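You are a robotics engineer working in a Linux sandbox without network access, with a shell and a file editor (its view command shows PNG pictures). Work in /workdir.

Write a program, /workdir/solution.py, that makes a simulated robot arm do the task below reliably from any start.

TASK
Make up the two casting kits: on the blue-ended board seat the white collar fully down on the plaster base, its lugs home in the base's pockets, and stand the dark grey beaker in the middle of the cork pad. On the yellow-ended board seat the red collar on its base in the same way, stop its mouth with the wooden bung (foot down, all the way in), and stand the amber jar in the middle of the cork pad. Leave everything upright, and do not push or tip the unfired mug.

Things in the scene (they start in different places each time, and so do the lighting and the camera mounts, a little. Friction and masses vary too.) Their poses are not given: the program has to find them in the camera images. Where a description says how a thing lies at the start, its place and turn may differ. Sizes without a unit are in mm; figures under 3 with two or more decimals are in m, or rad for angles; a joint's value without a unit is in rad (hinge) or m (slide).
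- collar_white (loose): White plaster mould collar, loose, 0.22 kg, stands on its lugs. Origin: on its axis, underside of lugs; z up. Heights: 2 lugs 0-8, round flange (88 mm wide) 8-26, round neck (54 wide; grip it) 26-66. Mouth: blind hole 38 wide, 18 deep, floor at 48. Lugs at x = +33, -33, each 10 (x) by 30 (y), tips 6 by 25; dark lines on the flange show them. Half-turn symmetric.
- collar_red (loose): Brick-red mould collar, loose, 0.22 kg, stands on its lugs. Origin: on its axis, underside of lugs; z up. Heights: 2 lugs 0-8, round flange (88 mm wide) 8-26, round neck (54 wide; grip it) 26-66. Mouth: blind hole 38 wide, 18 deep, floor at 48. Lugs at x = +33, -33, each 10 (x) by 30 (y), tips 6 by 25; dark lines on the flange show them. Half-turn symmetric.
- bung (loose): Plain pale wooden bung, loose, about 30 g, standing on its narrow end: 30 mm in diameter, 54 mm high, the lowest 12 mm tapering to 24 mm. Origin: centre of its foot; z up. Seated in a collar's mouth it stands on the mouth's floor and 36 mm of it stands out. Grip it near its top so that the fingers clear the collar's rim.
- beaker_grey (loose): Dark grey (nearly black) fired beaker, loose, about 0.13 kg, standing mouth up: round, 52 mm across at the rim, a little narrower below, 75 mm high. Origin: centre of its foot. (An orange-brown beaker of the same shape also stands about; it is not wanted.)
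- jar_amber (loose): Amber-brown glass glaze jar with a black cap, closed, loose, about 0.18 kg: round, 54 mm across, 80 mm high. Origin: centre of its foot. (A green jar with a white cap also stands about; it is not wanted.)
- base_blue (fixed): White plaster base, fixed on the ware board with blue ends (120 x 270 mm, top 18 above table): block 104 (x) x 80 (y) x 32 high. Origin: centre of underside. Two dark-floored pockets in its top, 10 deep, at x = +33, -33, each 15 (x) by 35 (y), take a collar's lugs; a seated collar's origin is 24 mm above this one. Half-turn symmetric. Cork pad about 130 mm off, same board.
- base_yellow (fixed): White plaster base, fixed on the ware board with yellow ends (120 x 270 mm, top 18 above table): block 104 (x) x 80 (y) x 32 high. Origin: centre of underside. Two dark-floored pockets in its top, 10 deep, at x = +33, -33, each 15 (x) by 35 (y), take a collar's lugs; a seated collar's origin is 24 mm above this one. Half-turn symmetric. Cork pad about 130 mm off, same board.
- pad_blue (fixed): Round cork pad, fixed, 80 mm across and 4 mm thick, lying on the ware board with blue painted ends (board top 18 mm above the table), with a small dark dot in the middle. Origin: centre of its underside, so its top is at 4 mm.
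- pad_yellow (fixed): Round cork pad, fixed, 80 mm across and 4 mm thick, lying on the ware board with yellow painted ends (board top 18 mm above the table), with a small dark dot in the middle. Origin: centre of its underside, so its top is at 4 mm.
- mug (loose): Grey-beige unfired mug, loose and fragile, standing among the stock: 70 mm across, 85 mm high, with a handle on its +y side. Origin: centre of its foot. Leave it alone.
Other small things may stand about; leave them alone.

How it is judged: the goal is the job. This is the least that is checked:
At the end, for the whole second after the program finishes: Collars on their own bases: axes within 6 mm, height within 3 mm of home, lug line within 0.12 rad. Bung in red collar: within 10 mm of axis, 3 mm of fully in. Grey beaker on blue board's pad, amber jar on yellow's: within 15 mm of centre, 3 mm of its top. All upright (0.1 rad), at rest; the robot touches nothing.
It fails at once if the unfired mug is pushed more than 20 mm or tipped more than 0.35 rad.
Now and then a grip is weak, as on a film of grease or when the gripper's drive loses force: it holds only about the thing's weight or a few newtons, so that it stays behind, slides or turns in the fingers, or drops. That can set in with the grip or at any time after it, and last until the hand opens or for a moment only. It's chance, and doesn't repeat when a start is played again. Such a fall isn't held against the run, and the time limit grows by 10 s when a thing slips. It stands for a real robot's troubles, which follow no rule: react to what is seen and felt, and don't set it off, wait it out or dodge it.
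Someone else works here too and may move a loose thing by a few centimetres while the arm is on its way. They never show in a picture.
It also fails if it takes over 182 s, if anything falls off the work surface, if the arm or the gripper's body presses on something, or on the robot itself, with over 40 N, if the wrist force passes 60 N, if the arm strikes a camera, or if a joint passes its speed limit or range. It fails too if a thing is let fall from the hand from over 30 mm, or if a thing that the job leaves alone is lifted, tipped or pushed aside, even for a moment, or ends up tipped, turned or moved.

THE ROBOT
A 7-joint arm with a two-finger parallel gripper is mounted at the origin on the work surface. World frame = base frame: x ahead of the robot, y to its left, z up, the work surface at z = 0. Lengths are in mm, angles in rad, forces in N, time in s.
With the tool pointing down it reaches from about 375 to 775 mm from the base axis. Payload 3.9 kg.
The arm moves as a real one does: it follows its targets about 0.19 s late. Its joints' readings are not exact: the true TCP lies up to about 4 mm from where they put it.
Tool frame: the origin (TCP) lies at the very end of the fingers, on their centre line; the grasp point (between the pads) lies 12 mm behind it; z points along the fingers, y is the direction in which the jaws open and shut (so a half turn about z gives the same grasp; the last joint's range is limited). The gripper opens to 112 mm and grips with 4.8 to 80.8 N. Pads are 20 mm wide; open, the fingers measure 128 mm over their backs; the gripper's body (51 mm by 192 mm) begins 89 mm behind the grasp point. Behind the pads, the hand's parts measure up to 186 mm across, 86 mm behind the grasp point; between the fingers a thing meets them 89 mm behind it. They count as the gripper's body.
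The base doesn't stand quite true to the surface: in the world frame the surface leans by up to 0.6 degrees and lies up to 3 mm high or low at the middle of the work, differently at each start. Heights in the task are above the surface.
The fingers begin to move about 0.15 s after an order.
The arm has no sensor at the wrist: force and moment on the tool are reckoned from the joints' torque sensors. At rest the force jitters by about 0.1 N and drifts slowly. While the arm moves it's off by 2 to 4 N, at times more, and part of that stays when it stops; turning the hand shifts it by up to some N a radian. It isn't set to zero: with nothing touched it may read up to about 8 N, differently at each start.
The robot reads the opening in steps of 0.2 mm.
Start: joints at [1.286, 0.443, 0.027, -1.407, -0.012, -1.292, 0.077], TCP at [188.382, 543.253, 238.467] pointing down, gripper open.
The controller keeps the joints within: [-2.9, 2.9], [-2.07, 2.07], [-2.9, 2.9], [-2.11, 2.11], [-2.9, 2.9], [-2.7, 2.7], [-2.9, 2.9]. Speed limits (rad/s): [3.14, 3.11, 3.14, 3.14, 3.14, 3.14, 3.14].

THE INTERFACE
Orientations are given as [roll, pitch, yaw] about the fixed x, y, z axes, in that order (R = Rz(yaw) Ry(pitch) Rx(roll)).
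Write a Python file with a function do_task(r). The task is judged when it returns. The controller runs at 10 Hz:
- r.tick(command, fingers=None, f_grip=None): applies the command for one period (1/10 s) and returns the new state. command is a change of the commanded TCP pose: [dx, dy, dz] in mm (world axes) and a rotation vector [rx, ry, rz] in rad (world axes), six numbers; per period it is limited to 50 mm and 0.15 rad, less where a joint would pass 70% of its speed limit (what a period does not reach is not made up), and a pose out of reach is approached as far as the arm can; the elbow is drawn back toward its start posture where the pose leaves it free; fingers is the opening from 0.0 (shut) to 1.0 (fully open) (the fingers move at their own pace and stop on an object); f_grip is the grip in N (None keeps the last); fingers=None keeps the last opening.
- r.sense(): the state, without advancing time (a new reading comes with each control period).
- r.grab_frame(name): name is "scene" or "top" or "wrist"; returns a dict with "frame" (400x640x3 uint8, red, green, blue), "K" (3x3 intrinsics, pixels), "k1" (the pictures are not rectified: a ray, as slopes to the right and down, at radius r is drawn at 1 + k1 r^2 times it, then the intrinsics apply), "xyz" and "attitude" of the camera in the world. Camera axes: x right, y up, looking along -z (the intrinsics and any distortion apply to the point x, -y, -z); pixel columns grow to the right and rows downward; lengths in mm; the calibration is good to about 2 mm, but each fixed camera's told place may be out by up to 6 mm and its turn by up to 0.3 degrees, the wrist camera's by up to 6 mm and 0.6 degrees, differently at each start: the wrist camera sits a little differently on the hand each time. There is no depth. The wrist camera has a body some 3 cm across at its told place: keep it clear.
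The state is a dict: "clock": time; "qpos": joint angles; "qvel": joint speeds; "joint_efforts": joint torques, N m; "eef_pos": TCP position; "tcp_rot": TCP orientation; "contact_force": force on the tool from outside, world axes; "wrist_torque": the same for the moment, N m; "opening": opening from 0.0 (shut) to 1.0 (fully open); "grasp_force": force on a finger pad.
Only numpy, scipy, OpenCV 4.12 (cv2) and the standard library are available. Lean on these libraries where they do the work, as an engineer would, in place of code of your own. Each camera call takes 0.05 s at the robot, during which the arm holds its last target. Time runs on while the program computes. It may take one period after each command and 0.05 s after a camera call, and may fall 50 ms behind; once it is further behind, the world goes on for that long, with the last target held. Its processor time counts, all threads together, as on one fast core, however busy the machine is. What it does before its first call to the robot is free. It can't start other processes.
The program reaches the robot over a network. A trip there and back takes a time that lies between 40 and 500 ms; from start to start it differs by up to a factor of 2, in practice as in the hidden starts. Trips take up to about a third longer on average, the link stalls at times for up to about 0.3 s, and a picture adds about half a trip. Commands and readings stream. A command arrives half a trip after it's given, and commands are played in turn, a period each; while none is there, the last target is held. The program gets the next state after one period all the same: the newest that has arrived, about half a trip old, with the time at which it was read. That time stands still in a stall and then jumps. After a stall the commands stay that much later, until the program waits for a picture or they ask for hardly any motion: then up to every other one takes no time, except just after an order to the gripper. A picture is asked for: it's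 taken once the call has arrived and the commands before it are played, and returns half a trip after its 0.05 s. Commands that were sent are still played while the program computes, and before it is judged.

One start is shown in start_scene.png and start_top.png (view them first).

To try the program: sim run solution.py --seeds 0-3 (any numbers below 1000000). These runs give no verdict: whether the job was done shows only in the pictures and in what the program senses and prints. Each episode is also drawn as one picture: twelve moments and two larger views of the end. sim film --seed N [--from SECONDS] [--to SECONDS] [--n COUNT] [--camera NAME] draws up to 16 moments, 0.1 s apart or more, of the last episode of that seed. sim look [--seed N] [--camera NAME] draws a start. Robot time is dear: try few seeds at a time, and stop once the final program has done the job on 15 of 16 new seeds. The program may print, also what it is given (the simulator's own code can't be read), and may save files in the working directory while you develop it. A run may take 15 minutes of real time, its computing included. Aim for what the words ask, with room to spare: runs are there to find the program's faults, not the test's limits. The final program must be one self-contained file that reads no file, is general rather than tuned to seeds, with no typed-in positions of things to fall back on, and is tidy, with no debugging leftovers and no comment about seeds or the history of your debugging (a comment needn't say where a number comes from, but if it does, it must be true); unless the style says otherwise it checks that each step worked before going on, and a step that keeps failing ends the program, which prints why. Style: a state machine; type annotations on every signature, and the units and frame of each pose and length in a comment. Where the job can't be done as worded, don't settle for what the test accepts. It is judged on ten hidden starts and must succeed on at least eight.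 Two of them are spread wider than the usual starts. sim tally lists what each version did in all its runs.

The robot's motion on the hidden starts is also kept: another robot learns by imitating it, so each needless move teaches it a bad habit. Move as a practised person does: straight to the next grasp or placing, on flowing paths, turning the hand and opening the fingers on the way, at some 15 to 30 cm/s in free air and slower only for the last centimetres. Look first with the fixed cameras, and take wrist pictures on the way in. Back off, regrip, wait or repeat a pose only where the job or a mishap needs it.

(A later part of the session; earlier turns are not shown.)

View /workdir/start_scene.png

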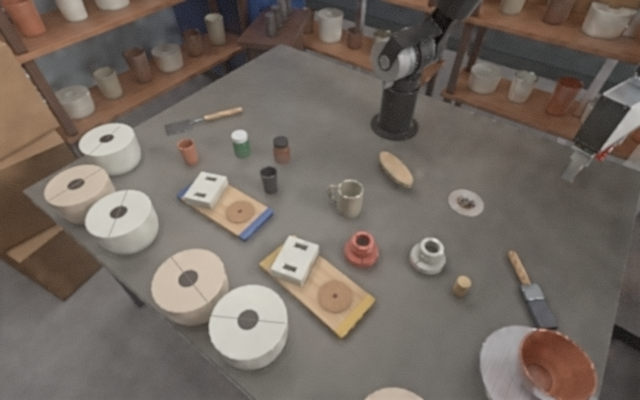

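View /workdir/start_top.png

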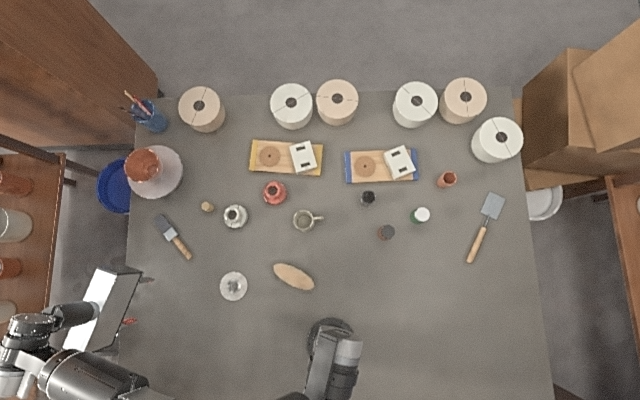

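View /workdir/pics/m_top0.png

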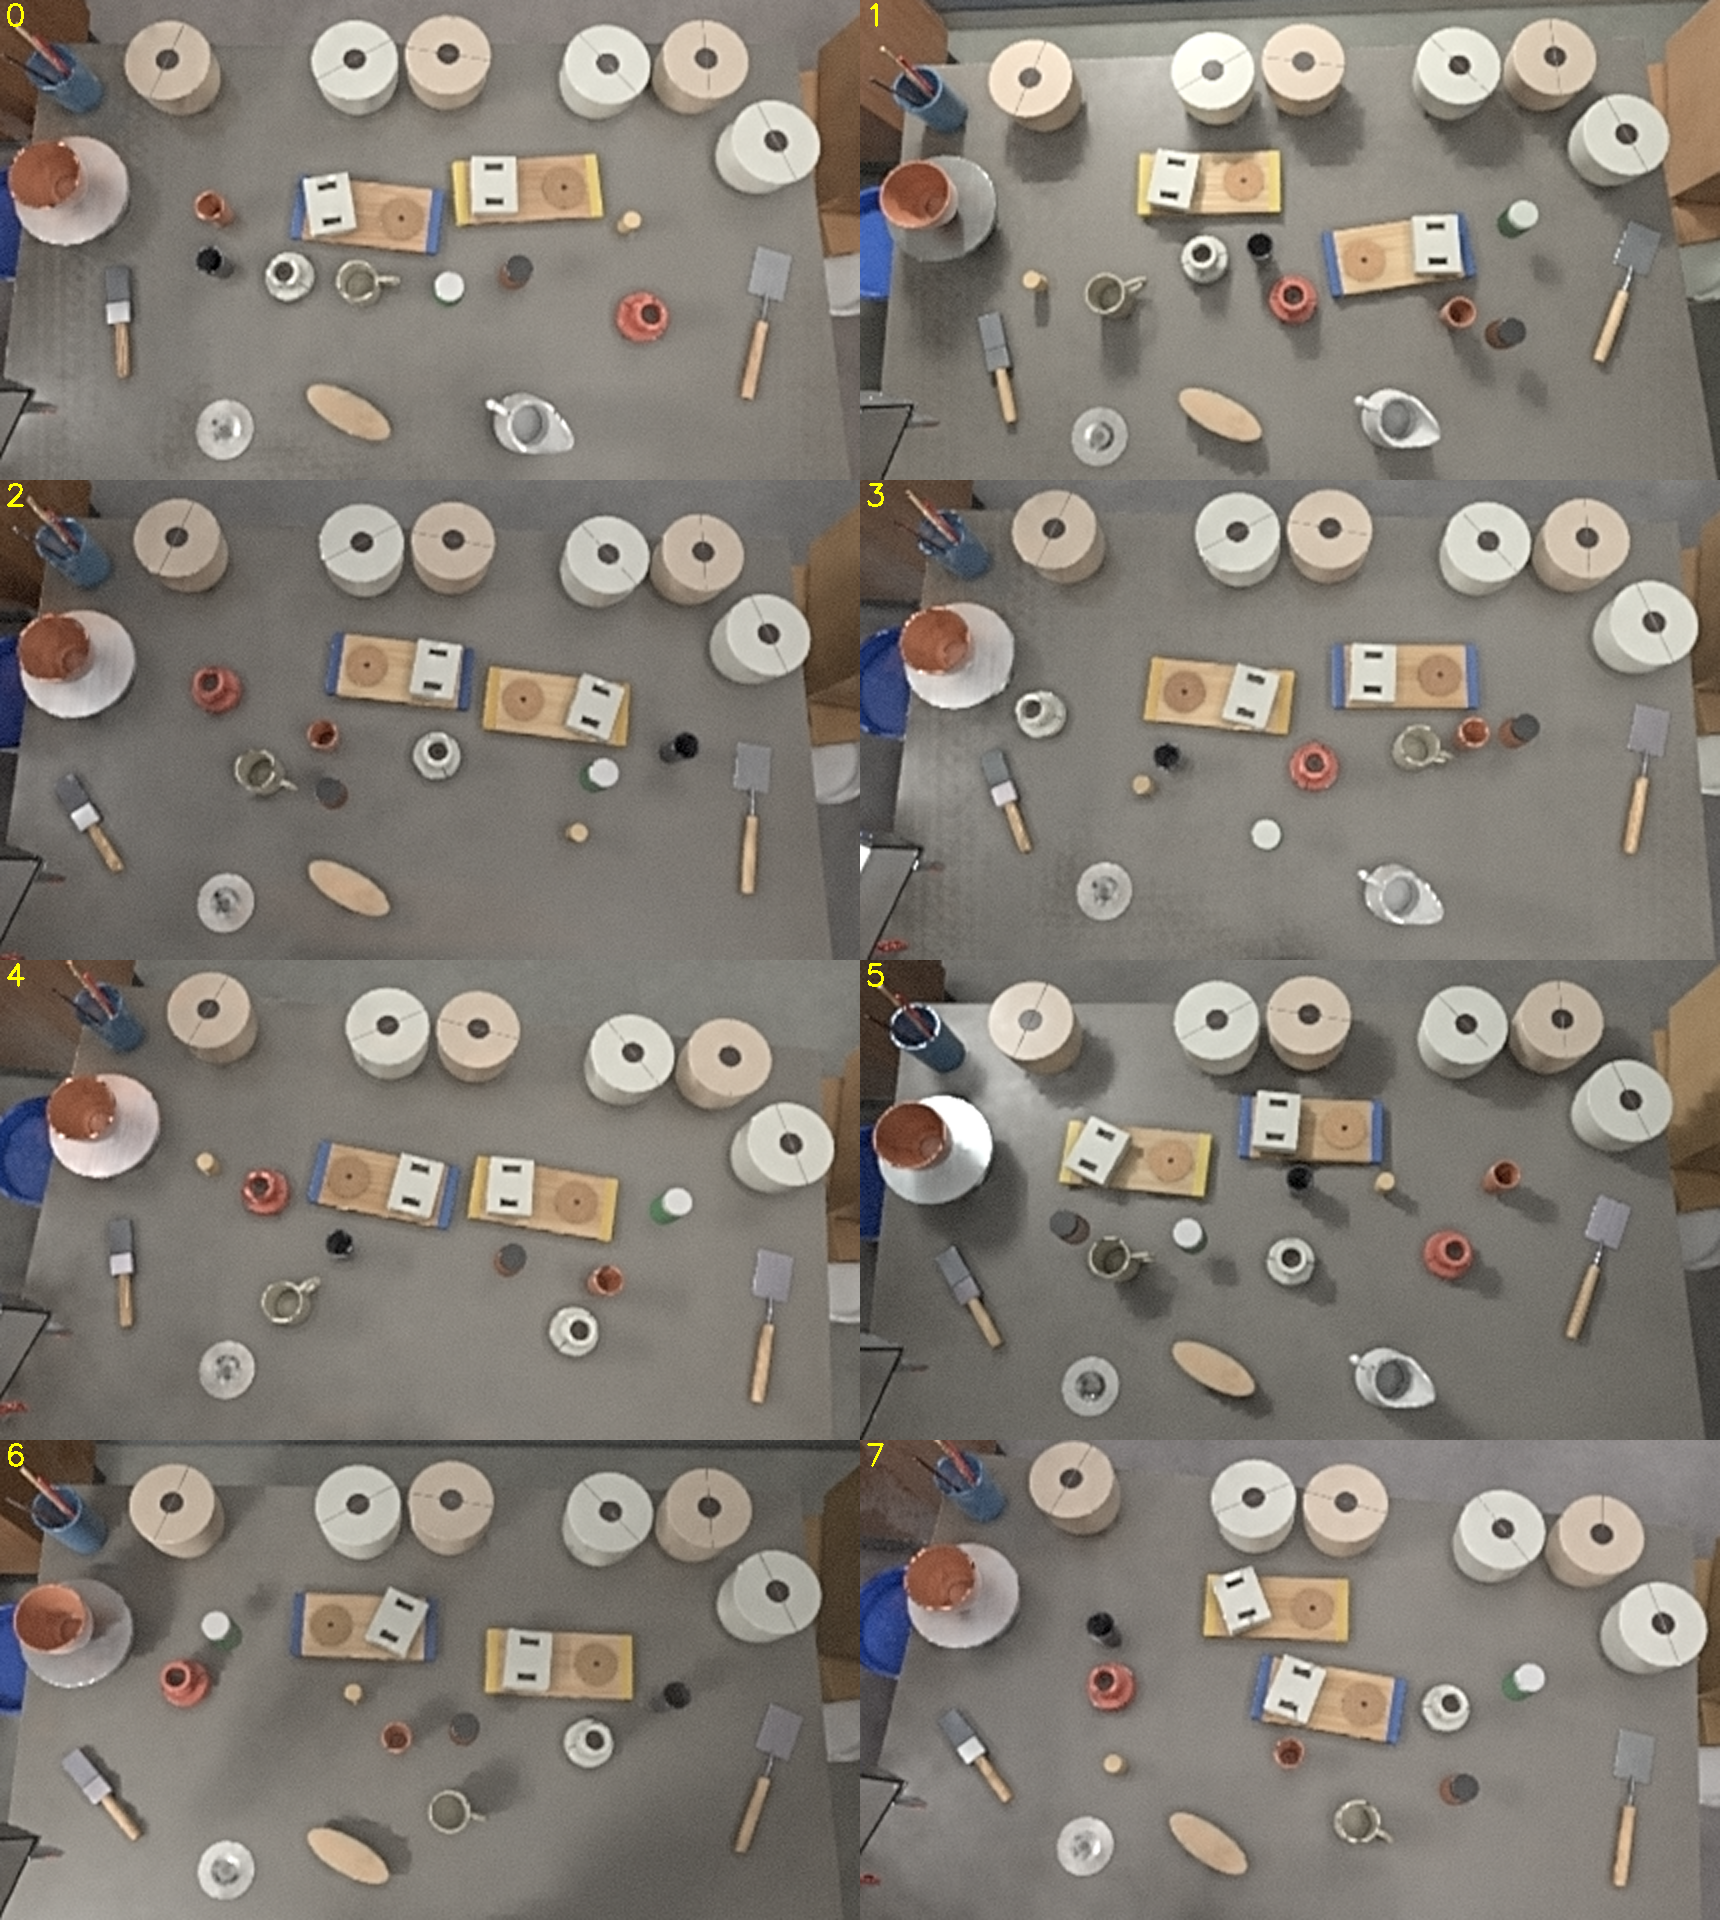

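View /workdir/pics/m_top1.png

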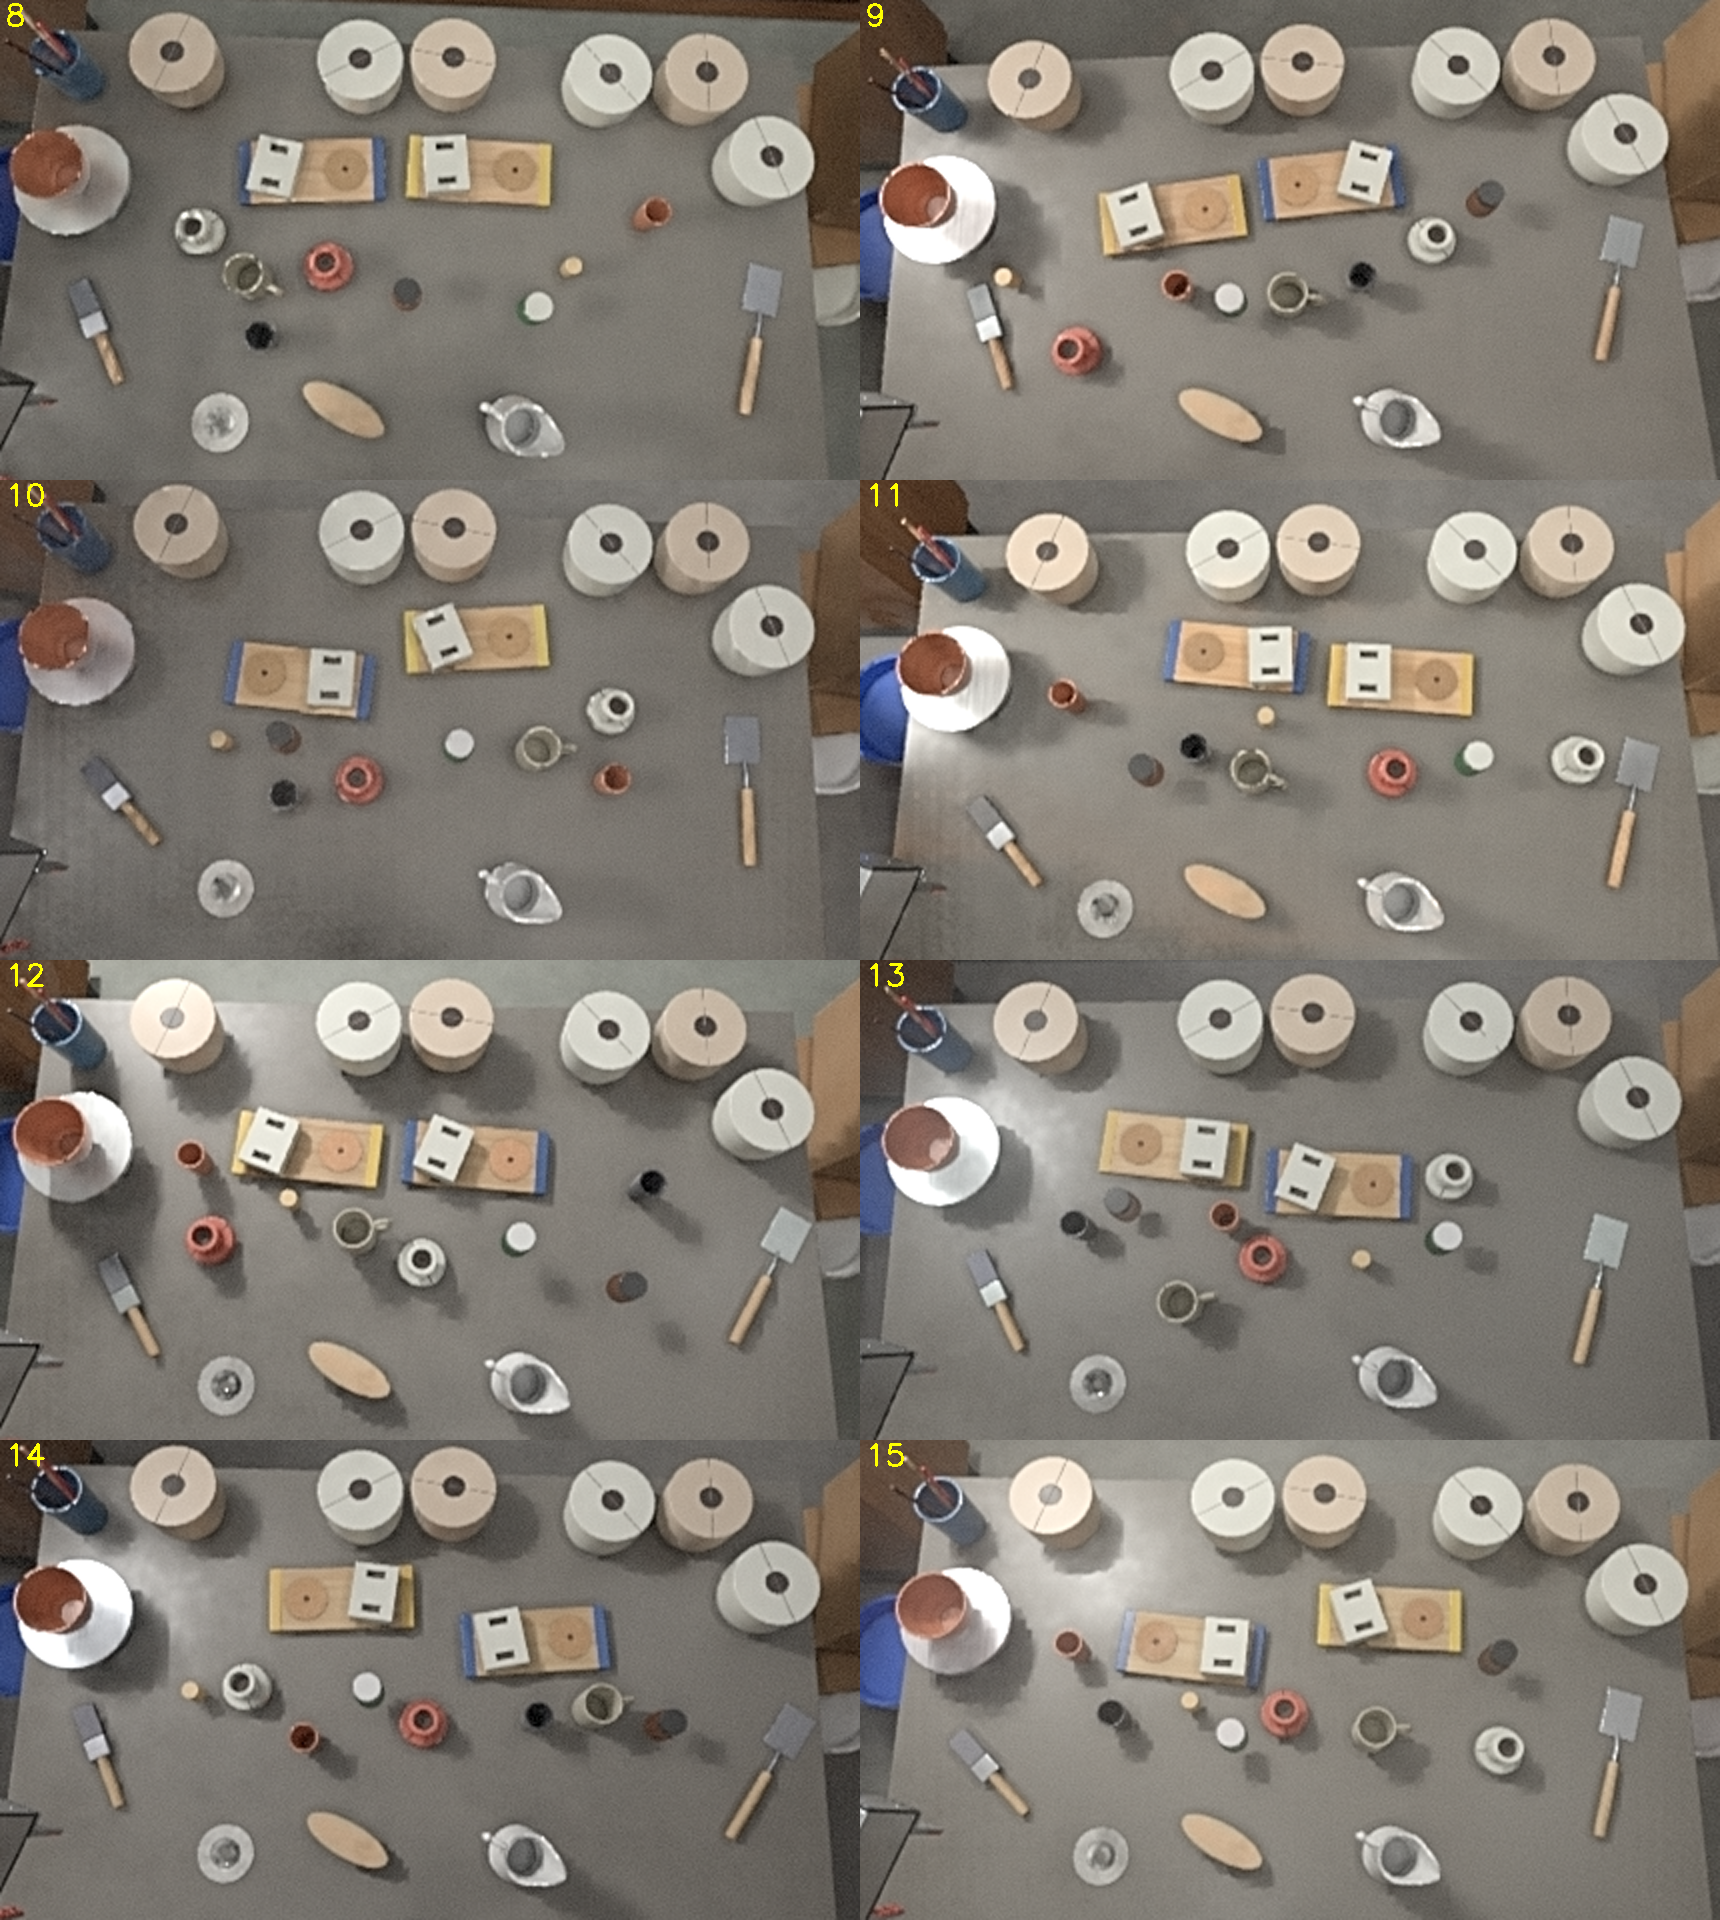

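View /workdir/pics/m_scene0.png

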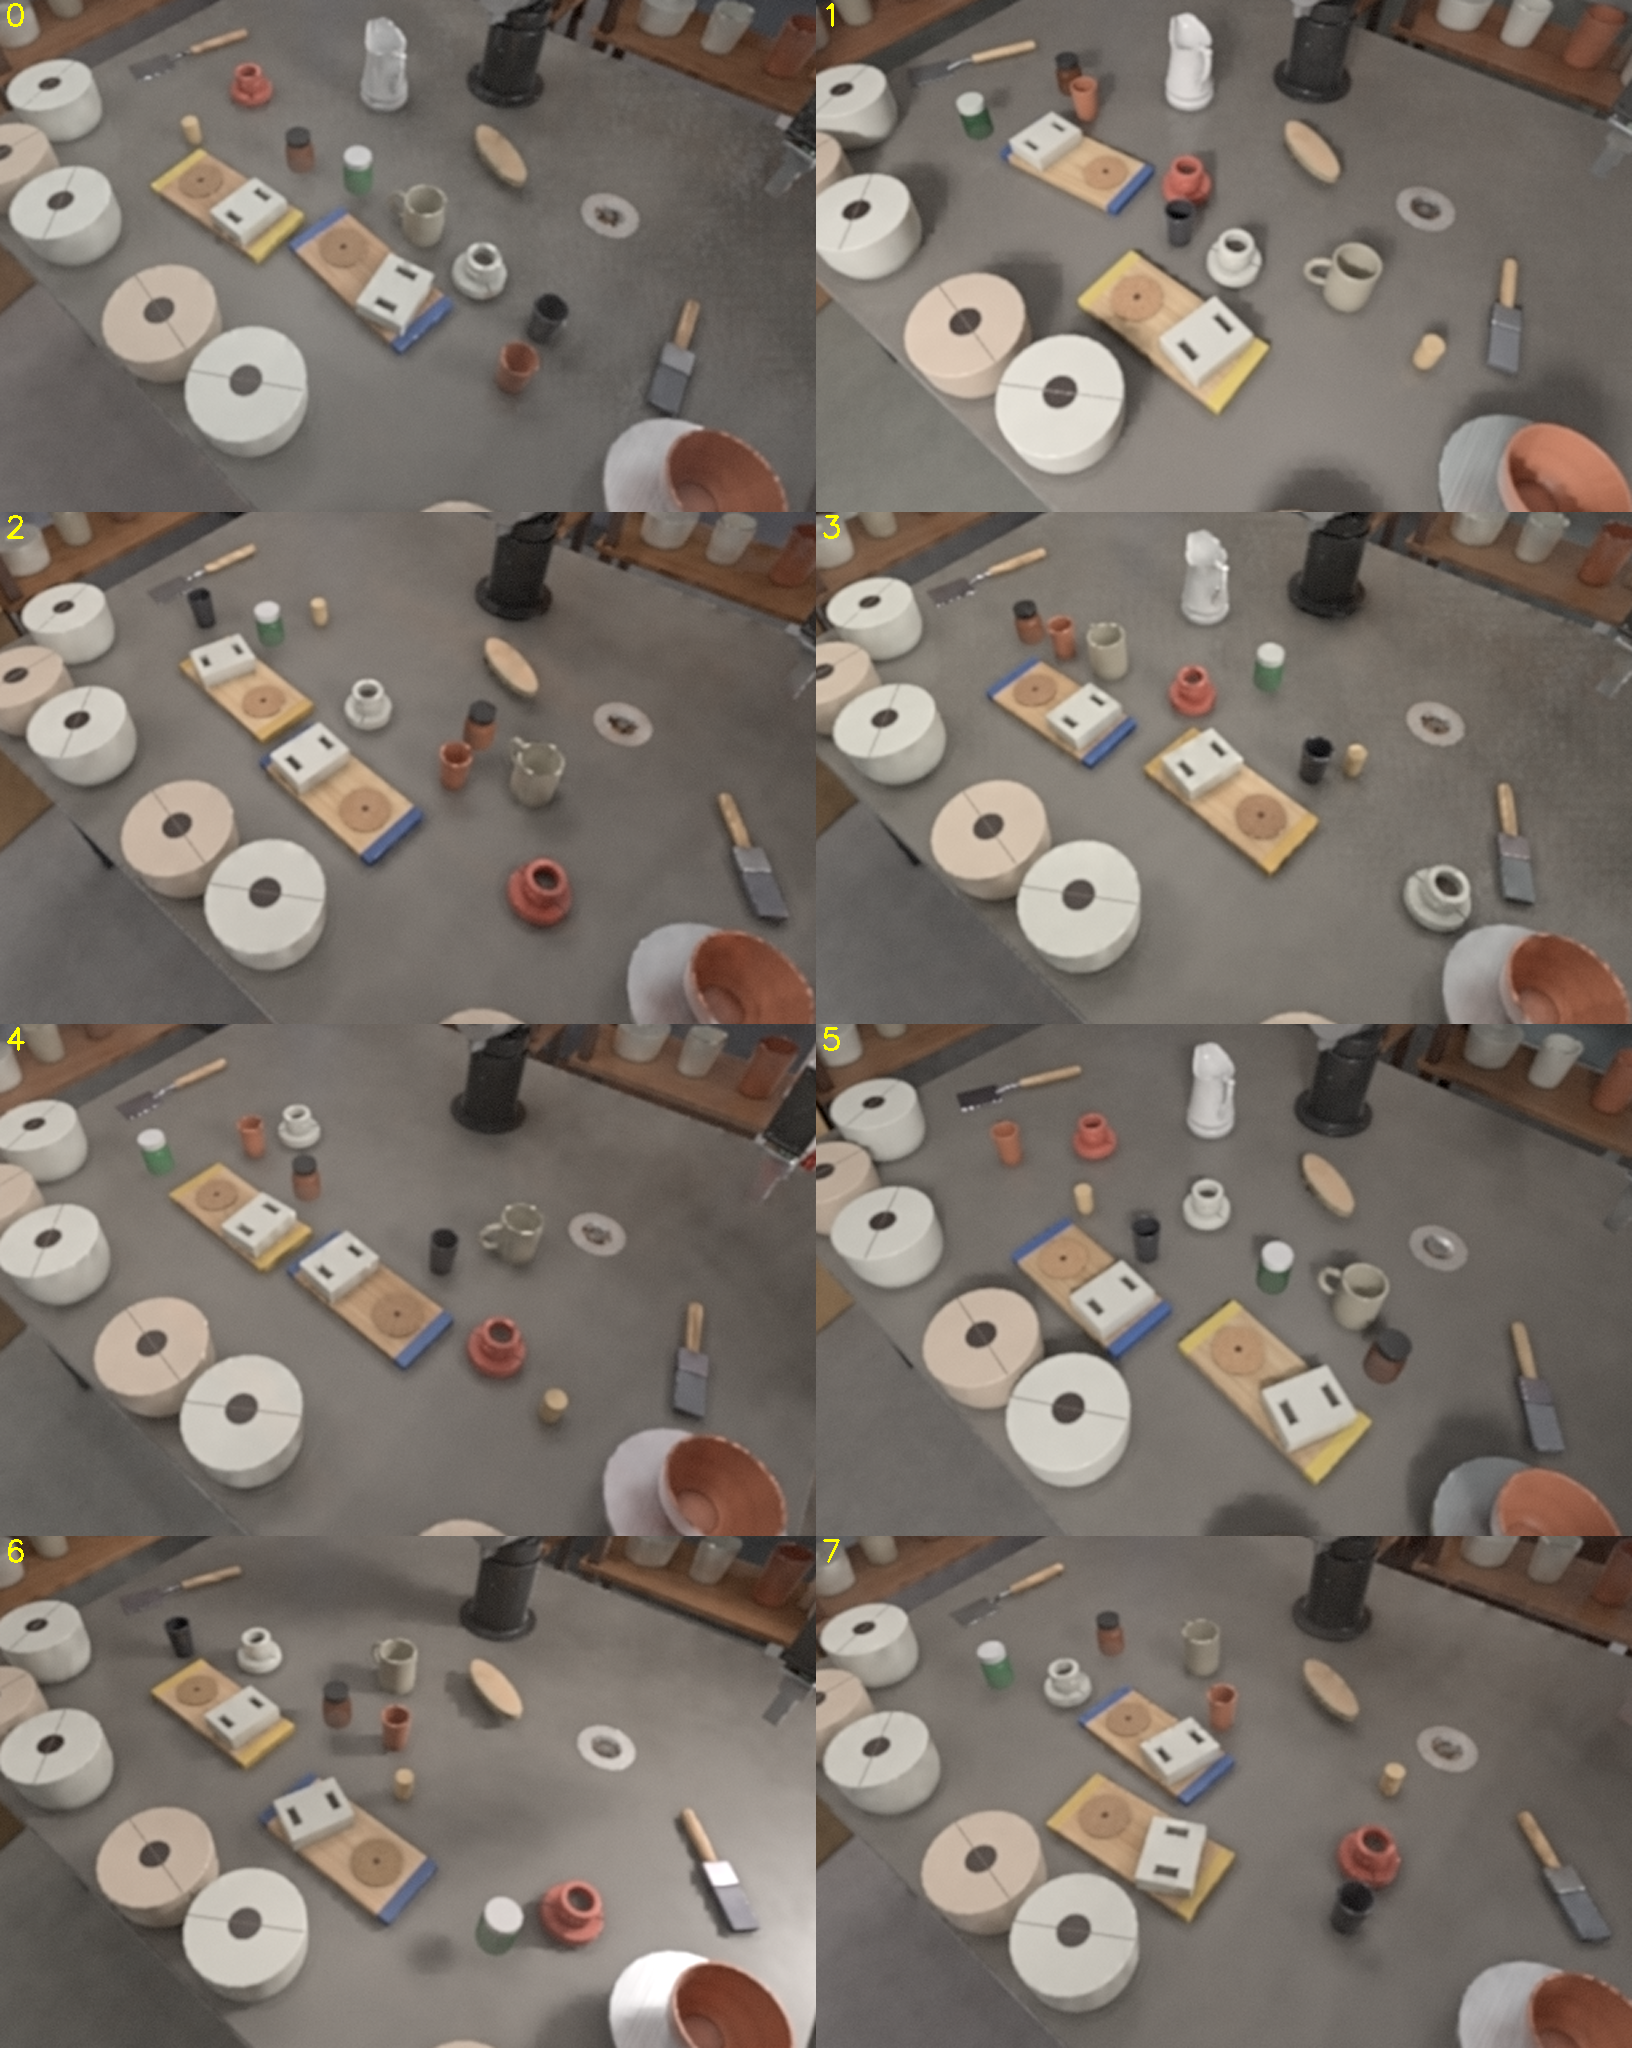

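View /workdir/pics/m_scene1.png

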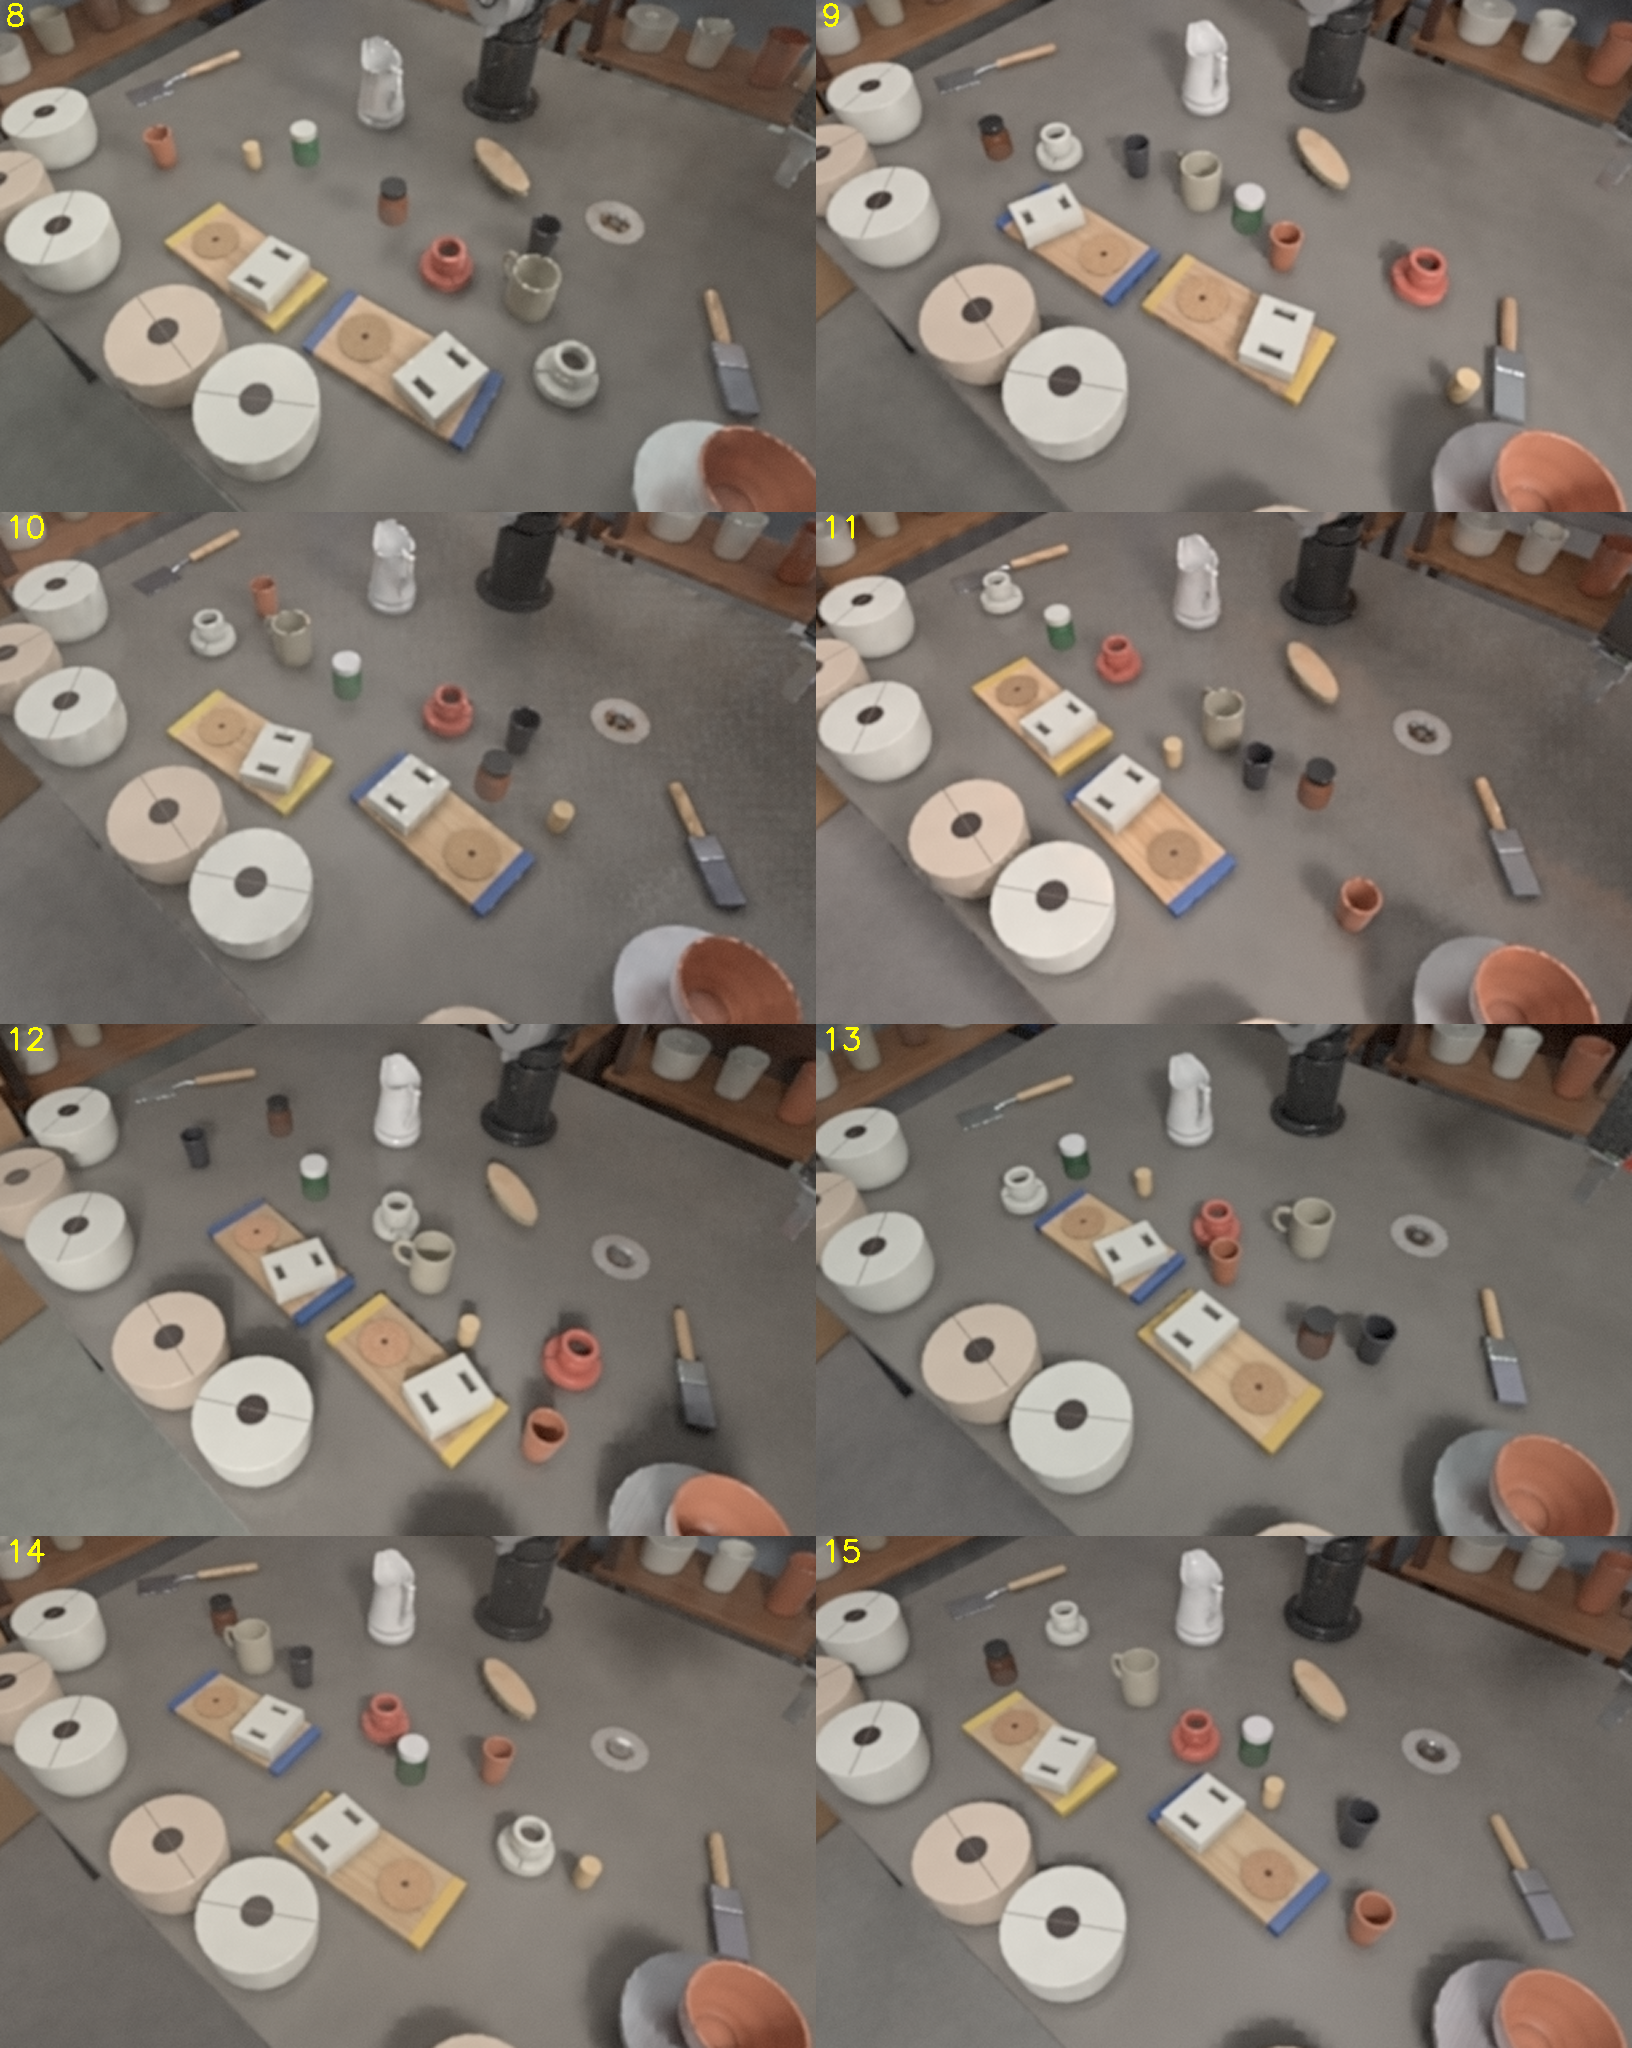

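```bash
cd /workdir; cat > dev/m2.py <<'E'
import pickle,cv2,numpy as np
from scipy.spatial.transform import Rotation as R
ims=[]
for s in range(12):
    d=pickle.load(open(f'data/g{s}.pkl','rb'));w=d['wrist'];st=d['s']
    f=w['frame'][:,:,::-1]
    S=4
    g=cv2.resize(f,None,fx=S,fy=S,interpolation=cv2.INTER_CUBIC)
    Rt=R.from_euler('xyz',st['tcp_rot']);Rc=R.from_euler('xyz',w['attitude'])
    for x in(-10,10):
      for y in(-56,56):
        for z in(0,-24):
            p=Rc.inv().apply(Rt.apply([x,y,z])+st['eef_pos']-w['xyz'])*[1,-1,-1]
            u=p[:2]/p[2];u=u*(1+w['k1']*u@u);u=u*w['K'][0,0]+w['K'][:2,2]
            cv2.circle(g,tuple(int(v) for v in (u+.5)*S),3,(0,255,0),-1)
    ims.append(np.hstack([g[205*S:325*S,140*S:230*S],g[205*S:325*S,375*S:455*S]]))
cv2.imwrite('pics/a.png',np.vstack([np.hstack(ims[i:i+3]) for i in range(0,12,3)]))
E
python3 dev/m2.py
```

View /workdir/pics/a.png

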